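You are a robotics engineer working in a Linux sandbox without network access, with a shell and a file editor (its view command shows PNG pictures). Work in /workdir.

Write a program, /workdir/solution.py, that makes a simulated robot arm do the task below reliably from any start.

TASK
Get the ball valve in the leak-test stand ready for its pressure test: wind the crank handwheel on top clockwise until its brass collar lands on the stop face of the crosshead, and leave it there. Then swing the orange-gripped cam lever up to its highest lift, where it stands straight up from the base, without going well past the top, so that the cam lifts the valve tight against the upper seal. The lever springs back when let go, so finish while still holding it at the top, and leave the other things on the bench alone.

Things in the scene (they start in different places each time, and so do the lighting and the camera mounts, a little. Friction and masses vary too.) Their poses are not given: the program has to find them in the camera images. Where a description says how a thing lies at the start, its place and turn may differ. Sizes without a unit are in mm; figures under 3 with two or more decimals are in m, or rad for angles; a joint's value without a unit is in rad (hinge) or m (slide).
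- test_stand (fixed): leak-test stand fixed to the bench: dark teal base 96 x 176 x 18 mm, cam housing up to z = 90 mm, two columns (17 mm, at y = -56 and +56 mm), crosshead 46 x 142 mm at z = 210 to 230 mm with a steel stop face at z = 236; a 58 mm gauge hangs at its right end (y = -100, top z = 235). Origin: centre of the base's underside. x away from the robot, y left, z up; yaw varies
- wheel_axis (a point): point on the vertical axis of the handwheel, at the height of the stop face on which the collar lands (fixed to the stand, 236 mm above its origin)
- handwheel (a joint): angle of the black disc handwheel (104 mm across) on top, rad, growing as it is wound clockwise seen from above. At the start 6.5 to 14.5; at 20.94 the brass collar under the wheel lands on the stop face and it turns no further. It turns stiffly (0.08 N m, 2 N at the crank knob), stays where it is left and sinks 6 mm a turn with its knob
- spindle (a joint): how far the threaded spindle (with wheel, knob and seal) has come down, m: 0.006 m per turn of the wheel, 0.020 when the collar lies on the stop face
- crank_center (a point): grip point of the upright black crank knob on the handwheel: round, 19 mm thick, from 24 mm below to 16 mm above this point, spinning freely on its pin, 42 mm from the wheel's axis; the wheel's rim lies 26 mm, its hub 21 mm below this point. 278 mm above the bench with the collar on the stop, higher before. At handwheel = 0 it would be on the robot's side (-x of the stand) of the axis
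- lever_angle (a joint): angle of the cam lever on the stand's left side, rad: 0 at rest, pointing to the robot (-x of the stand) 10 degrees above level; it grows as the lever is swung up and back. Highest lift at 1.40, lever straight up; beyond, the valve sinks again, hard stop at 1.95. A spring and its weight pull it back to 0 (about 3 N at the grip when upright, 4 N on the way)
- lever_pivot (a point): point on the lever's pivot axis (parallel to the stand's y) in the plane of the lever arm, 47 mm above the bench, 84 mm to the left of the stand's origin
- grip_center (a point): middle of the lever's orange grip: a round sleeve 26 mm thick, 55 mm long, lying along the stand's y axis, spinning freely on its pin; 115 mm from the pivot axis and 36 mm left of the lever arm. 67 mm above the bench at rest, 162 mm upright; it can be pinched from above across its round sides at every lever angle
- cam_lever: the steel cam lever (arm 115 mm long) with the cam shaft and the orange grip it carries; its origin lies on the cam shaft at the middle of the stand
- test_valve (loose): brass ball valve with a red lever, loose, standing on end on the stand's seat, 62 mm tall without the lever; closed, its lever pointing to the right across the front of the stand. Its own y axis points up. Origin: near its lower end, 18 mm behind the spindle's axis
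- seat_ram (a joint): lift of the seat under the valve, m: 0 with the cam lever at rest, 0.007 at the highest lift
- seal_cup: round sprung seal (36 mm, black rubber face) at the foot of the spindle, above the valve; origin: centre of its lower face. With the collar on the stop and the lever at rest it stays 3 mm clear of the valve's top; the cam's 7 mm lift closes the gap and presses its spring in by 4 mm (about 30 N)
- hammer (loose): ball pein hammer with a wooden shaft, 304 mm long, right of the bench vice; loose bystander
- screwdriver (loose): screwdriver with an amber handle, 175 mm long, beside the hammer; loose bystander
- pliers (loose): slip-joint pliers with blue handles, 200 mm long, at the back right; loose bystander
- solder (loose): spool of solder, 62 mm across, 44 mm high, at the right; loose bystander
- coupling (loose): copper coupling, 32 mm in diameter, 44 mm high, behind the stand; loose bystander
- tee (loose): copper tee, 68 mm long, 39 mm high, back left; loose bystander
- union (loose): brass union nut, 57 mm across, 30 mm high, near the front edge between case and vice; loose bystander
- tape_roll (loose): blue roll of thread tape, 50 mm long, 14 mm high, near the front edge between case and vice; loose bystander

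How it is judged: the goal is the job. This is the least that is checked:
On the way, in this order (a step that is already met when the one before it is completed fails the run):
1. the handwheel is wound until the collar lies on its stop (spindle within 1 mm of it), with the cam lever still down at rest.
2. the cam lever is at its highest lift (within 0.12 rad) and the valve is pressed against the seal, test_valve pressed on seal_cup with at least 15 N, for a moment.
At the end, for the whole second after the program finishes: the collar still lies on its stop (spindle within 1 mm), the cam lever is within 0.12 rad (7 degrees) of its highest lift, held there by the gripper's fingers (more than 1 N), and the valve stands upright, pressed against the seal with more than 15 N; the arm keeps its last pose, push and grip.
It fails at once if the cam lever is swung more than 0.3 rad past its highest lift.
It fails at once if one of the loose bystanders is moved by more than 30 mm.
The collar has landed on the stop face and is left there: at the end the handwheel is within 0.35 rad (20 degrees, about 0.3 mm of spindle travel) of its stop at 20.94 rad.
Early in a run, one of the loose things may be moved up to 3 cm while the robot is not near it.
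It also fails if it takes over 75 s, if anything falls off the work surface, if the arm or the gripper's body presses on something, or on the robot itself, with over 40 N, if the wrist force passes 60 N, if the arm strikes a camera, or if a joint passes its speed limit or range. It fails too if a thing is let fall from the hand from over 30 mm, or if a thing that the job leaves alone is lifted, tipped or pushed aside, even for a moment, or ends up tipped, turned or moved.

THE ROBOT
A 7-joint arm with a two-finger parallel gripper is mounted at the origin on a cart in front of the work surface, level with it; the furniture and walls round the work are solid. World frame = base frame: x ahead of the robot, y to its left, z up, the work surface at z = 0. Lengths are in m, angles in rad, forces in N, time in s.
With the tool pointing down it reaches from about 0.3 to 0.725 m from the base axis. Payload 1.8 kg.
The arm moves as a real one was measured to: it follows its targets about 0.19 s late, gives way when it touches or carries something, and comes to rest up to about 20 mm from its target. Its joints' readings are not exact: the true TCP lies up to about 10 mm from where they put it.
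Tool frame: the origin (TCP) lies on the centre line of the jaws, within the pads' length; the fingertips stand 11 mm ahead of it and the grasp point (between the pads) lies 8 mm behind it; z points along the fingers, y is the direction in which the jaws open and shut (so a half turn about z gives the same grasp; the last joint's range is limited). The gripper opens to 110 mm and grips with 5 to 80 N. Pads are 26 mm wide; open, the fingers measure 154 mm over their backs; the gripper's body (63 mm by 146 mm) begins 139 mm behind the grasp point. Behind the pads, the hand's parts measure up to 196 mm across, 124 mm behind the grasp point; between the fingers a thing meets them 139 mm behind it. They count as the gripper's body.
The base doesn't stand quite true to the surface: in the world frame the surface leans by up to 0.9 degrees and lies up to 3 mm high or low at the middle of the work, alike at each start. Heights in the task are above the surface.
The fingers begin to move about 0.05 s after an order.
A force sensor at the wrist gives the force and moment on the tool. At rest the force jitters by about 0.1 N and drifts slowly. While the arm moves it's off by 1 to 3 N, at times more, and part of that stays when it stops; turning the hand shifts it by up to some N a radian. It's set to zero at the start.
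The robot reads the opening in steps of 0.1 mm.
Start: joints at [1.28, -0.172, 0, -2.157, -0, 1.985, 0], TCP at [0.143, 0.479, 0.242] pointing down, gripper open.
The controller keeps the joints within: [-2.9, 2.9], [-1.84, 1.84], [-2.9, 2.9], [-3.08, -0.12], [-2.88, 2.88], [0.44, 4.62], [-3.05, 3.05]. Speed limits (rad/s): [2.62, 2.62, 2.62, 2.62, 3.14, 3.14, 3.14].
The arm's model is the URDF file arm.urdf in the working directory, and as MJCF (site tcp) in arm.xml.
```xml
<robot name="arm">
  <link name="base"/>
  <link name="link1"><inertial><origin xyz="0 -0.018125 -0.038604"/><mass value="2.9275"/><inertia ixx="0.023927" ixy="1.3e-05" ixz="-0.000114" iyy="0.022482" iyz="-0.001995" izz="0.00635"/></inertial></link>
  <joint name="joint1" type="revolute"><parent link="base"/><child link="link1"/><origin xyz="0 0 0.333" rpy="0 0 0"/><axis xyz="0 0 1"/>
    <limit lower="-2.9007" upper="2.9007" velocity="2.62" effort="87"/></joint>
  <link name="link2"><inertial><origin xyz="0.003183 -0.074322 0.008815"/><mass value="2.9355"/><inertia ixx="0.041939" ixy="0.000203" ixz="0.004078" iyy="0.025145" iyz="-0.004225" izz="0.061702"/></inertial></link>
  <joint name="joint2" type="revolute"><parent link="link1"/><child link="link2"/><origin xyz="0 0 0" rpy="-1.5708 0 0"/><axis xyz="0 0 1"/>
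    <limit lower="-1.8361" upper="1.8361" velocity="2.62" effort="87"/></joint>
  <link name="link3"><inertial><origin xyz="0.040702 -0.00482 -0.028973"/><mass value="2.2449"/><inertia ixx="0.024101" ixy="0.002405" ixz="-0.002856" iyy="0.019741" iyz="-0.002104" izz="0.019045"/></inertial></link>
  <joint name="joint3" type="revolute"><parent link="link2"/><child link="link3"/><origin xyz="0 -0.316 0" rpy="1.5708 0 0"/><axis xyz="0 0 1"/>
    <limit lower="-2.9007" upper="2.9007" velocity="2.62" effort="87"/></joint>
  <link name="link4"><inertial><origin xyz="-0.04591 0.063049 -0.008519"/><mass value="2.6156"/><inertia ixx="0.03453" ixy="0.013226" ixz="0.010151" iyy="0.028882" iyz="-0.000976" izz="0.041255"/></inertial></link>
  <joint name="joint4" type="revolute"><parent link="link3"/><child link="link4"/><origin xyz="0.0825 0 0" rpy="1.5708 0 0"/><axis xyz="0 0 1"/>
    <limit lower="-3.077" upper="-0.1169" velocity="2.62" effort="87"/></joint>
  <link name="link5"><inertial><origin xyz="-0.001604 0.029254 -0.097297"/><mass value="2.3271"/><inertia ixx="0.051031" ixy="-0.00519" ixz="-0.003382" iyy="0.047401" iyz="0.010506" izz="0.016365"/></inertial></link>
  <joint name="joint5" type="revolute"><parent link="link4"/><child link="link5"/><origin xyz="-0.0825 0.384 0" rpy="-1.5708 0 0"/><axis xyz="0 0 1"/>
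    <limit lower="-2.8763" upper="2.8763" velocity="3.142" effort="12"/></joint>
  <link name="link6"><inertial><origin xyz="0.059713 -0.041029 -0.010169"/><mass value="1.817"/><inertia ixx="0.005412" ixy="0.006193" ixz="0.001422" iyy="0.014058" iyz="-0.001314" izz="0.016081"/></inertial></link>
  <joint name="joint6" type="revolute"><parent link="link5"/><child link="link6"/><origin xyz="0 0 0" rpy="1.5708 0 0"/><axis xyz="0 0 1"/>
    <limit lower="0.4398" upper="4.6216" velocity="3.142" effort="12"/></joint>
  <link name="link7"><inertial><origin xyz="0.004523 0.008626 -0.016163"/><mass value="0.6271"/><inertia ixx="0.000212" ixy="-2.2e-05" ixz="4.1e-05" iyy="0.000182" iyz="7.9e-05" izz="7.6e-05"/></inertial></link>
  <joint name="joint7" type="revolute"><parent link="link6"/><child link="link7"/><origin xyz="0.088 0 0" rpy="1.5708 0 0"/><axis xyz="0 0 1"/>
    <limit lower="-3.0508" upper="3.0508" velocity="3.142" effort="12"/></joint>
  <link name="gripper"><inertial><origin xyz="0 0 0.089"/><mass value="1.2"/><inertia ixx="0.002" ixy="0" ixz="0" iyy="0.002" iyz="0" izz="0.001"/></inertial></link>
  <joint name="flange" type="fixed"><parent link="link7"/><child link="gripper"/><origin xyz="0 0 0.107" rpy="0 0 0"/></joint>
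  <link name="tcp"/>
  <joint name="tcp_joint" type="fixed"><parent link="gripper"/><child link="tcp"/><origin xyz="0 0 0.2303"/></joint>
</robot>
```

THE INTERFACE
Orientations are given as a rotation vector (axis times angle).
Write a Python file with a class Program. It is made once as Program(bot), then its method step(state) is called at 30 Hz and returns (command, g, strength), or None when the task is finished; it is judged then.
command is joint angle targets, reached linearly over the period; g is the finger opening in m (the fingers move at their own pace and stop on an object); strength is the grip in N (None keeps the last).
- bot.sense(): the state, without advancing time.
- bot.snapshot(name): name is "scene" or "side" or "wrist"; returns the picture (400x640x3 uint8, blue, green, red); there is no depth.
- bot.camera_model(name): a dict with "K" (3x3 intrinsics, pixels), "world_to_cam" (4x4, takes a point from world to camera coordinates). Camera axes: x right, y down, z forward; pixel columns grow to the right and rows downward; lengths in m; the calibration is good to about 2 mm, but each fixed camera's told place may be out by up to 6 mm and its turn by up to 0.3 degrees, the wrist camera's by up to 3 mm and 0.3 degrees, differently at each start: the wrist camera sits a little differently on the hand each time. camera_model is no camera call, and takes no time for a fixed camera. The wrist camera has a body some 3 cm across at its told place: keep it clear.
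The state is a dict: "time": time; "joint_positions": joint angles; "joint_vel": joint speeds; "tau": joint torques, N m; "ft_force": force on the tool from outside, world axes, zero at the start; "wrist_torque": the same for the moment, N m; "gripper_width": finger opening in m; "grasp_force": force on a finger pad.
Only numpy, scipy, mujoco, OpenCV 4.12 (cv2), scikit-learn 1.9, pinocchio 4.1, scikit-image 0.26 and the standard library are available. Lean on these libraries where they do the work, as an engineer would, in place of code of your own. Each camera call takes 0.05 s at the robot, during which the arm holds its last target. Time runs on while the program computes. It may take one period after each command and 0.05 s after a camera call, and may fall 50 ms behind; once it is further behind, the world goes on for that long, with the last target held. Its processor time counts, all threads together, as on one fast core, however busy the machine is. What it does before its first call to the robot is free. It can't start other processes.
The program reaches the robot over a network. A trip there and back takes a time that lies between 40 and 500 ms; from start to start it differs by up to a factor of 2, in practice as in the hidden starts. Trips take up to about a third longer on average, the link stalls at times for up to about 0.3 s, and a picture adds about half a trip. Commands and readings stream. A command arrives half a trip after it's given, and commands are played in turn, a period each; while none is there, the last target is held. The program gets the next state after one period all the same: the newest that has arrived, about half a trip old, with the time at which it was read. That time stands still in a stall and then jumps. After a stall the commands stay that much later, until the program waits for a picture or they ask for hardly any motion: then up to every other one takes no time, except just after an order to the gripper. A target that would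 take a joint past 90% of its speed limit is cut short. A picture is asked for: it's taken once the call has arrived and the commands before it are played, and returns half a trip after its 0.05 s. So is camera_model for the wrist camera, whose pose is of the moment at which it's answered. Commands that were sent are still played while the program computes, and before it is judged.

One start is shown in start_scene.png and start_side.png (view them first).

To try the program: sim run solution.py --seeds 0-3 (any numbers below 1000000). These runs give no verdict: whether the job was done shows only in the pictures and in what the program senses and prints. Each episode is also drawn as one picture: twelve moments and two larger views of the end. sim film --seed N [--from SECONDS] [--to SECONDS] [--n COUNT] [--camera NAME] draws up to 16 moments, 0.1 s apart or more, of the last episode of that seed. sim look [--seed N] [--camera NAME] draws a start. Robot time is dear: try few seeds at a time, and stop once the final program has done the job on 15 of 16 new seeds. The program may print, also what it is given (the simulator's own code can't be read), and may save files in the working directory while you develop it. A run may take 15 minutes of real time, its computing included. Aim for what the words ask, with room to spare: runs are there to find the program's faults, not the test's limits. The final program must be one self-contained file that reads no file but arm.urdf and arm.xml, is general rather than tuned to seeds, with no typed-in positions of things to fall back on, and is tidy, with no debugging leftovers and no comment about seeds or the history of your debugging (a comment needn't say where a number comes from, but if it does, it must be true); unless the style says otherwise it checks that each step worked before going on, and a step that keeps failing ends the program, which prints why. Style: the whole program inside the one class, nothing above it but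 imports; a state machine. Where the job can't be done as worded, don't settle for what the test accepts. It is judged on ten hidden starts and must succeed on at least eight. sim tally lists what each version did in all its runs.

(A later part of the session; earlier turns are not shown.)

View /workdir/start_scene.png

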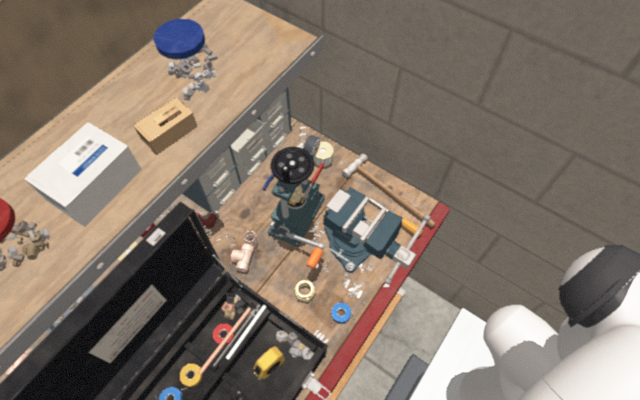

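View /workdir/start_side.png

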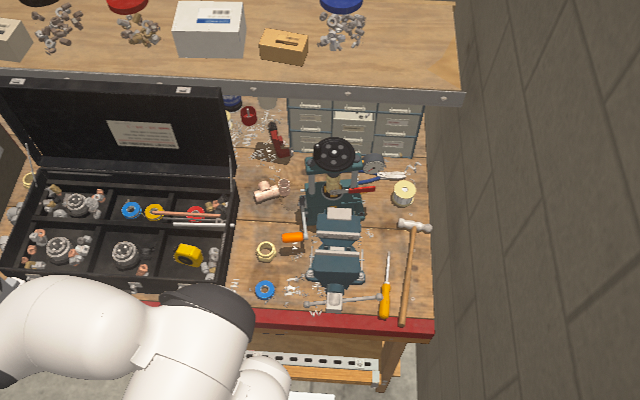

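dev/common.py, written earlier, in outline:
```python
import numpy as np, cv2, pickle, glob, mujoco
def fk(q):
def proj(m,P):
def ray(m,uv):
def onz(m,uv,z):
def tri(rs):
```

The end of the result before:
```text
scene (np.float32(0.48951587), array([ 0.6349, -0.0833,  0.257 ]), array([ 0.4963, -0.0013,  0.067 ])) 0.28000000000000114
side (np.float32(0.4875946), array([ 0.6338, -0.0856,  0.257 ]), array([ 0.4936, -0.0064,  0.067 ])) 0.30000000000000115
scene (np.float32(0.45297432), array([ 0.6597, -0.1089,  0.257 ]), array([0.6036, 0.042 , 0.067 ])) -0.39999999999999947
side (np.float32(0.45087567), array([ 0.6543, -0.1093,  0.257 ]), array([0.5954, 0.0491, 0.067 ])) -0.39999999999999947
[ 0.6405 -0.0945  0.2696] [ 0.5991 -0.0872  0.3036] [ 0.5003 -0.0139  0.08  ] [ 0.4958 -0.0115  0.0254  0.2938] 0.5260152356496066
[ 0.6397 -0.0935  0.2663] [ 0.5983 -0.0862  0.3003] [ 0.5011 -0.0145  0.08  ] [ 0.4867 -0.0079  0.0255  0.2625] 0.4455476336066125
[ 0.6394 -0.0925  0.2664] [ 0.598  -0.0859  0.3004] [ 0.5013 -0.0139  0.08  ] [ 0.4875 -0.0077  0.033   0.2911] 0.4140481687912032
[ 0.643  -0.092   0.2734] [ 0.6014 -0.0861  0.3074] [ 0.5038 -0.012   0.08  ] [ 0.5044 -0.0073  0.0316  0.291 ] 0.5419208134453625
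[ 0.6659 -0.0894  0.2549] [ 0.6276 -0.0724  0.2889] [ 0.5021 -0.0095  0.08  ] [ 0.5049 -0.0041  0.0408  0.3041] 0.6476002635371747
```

```bash
cd /workdir; cat solution.py dev/hook.py | sed 's/TOUCH=False/TOUCH=True/' > dev/run.py; sim run dev/run.py --seeds 1
```

```text
seed 1: ran (56.33 s, 0.08 s of it while the program computed)
  peaks (forces smoothed over 0.04 s; joint_speed as a share of its limit): {'wrist_N': 10.21, 'joint_speed': 0.51}
  printed:
    0.0 survey pos [0.1428 0.4771 0.2456] w 0.1105 (array([ 0.6343, -0.0845,  0.257 ]), array([ 0.495 , -0.0039,  0.067 ]), np.float64(0.2900000000000009))
    4.7 find_crank pos [ 0.5975 -0.0889  0.3858] w 0.1100 (array([ 0.6396, -0.0933,  0.2666]), array([ 0.5981, -0.0868,  0.3006]))
    TOUCH implied crank z - vision -0.004327112982182135 [0.0014 0.0002 0.0307]
    20.0 grasp_crank pos [ 0.5929 -0.0881  0.3052] w 0.0158 
    39.5 wind pos [ 0.6518 -0.0517  0.3875] w 0.0580 
    wheel wound by 14.17 rad, knob -0.00 rad from the stop
    40.5 check_wheel pos [ 0.6022 -0.0995  0.3926] w 0.1100 (array([ 0.6396, -0.0938,  0.2517]), array([ 0.649 , -0.0529,  0.2857]))
    43.7 find_lever pos [ 0.4871 -0.0002  0.1838] w 0.1100 (array([ 0.5014, -0.0087,  0.0747]), np.float64(0.26267158576026706), array([ 0.4988, -0.0026,  0.0445,  0.3055]))
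    49.2 grasp_lever pos [ 0.5    -0.0115  0.0775] w 0.0231 
    53.6 swing pos [0.61   0.0217 0.1748] w 0.0230 
    done: lever held at 1.41 rad
    54.4 hold pos [0.61   0.0217 0.1748] w 0.0230 
    data/r_1799217287828.pkl
seed 1 drawn, picture: /workdir/pics/film_4_1.png
1 run
```

View /workdir/pics/film_4_1.png

```bash
cd /workdir; cat > dev/pl.py <<'E'
from common import *
import sys
f=sys.argv[1] if len(sys.argv)>1 else sorted(glob.glob('data/r_*'))[-1]
log,views=pickle.load(open(f,'rb'))
t=np.array([l['st']['time'] for l in log]); A=lambda k:np.array([l[k] for l in log])
pos,goal,F=A('pos'),A('goal'),A('f'); nm=A('name')
loc=np.zeros((len(t),3)); rad=np.zeros(len(t))
for i,l in enumerate(log):
    if l['name']=='wind':
        u=l['pos']-l['axis']; u[2]=0; rad[i]=np.linalg.norm(u)-.042; u/=np.linalg.norm(u); loc[i]=[F[i]@u,F[i]@np.cross(u,[0,0,1]),F[i,2]]
    if l['name'] in('swing','hold'):
        u=l['pos']-l['pivot']; y=np.array([-np.sin(l['yaw']),np.cos(l['yaw']),0]); u=u-y*(u@y); rad[i]=np.linalg.norm(u)-.115; u/=np.linalg.norm(u); loc[i]=[F[i]@u,F[i]@np.cross(y,u),F[i]@y]
cv2.imwrite('pics/plot.png',np.vstack([panel(t,(pos-goal)*1e3,'pos-goal rgb=xyz',(-20,20)),panel(t,A('trim')*1e3,'trim'),panel(t,F,'F'),panel(t,loc,'radial,tangent,axial'),panel(t,rad*1e3,'radius err'),panel(t,np.array([[l['st']['gripper_width']*1e3,l['st']['grasp_force']] for l in log]),'grip',H=150)]))
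E
python3 dev/pl.py
```

View /workdir/pics/plot.png

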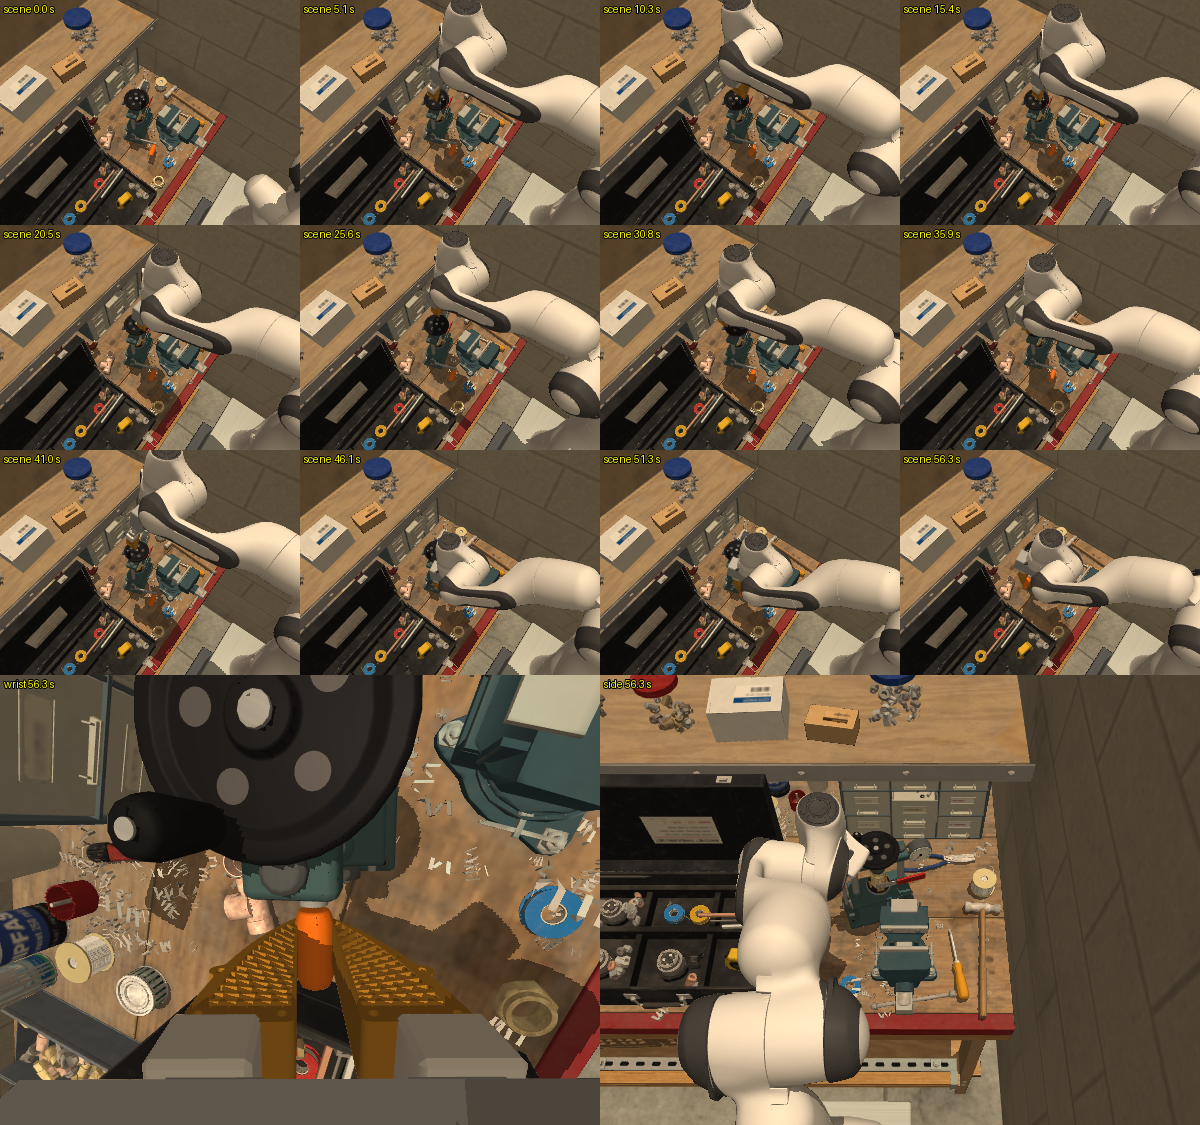

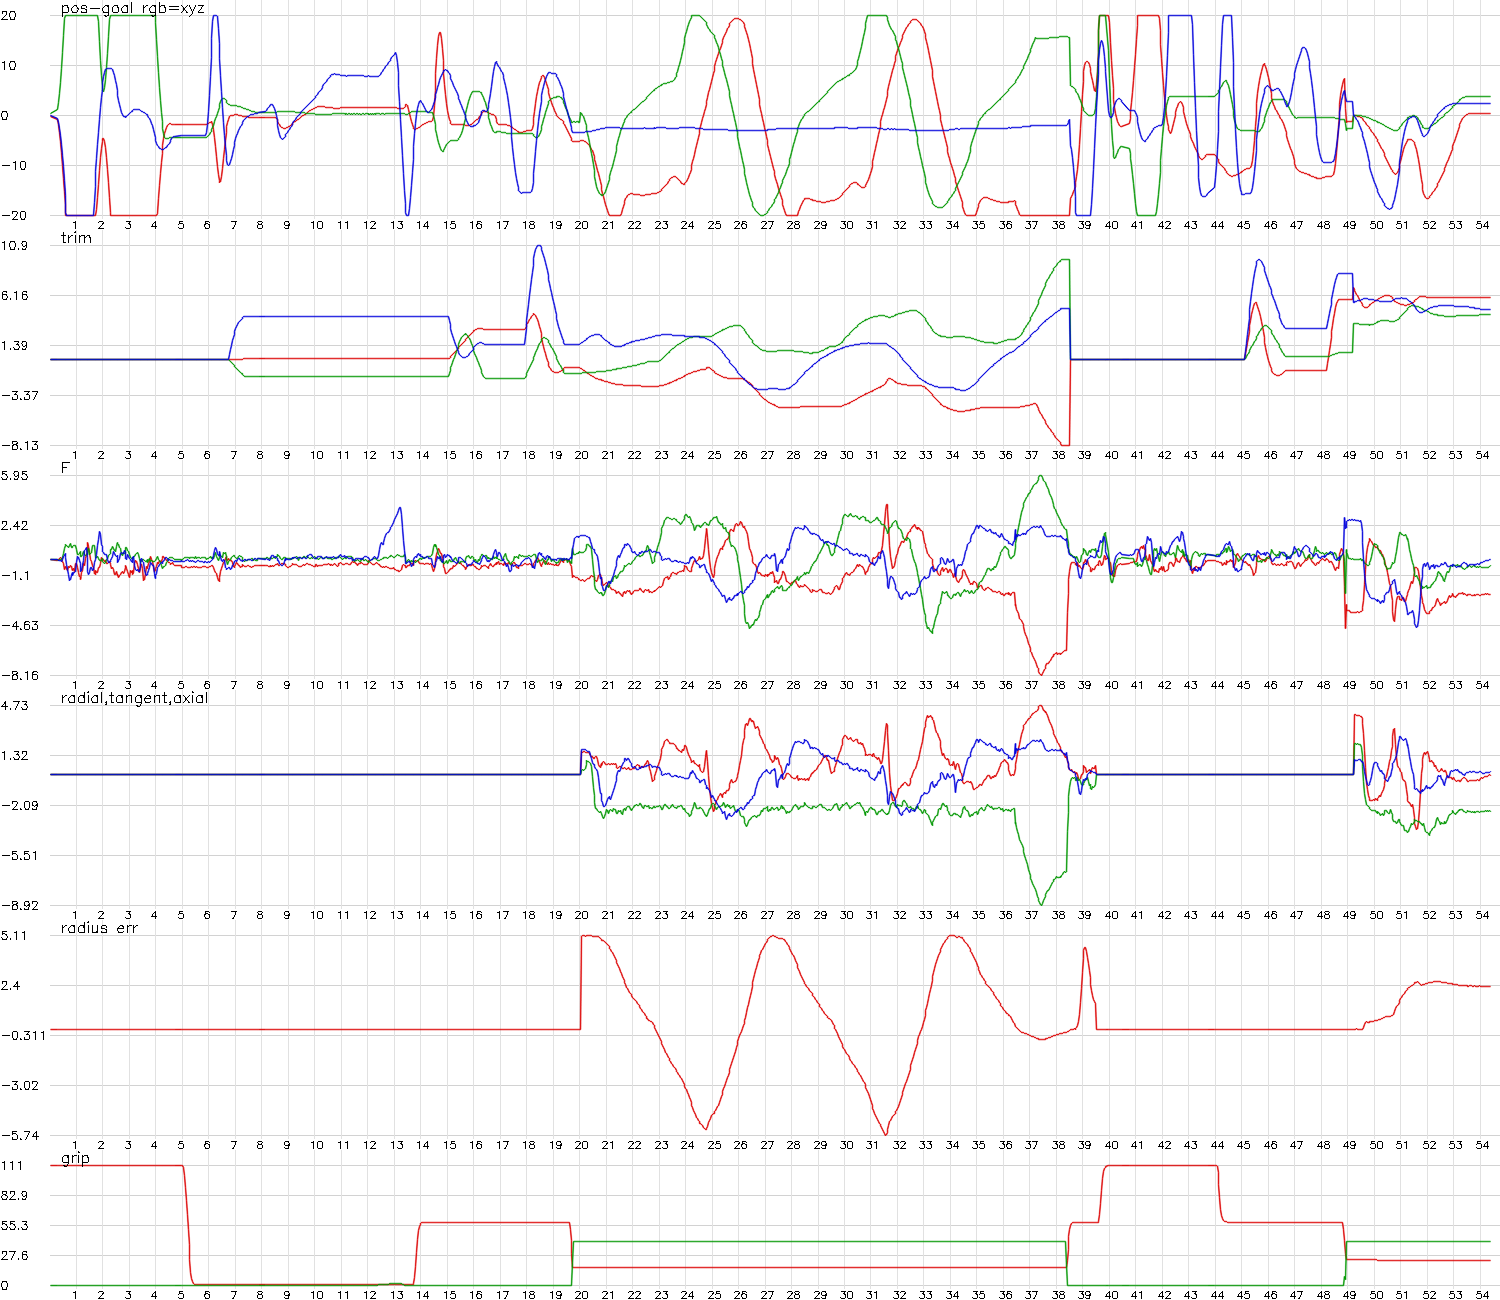

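```bash
cd /workdir; cat > dev/ident.py <<'E'
from common import *
from scipy.optimize import least_squares
log,shots=pickle.load(open(sorted(glob.glob('data/p1*'))[0],'rb'))
t=np.array([s['time'] for s,q in log]); q=np.array([s['joint_positions'] for s,q in log]); qc=np.array([q for s,q in log]); tau=np.array([s['tau'] for s,q in log]); qd=np.array([s['joint_vel'] for s,q in log])
G=[];Js=[]
for x,v in zip(q,qd):
    D.qpos[:]=x; D.qvel[:]=v; mujoco.mj_forward(M,D); G.append(D.qfrc_bias.copy()); J=np.zeros((6,7)); mujoco.mj_jac(M,D,J[:3],J[3:],D.xpos[M.body('gripper').id],M.body('gripper').id); Js.append(J)
G=np.array(G);Js=np.array(Js); r=tau-G
n=np.arange(len(t))
best=[]
for d in np.arange(1,10,.5):
    u=np.array([np.interp(n-d,n,qc[:,j]) for j in range(7)]).T; e=u-q
    def cols(e):
        c=[e*np.eye(7)[j] for j in range(7)]
        for sl in (slice(0,3),slice(3,6)): c.append(np.einsum('nij,nik,nk->nj',Js[:,sl],Js[:,sl],e))
        return c
    C=cols(e)+cols(-qd)+[np.tile(np.eye(7)[j],(len(t),1)) for j in range(7)]
    A=np.array([c.ravel() for c in C]).T; x=np.linalg.lstsq(A,r.ravel(),rcond=None)[0]; best.append(((A@x-r.ravel()).std(),d,x))
s,d,x=min(best,key=lambda b:b[0]); print(s,r.std(),d,x[:9],x[9:18],x[18:],sep='\n')
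cv2.imwrite('pics/plot.png',np.vstack([panel(t,np.c_[r[:,j],np.clip(qd[:,j]*10,-1,1)],'tau-g %d'%(j+1),H=180) for j in range(7)]))
E
python3 dev/ident.py
```

View /workdir/pics/plot.png

```text
0.08643390798538408
1.4855407144240487
5.0
[ 39.8734  30.7789  51.1137  24.9997  36.7932  24.8441  11.1564 362.6189  12.4969]
[ 5.5624  7.3712  3.8549  5.9706  4.2237  2.5594  1.4662 33.5656  1.7352]
[-0.2175 -0.0934 -0.2657  0.2183  0.0332  0.0638 -0.0002]
```

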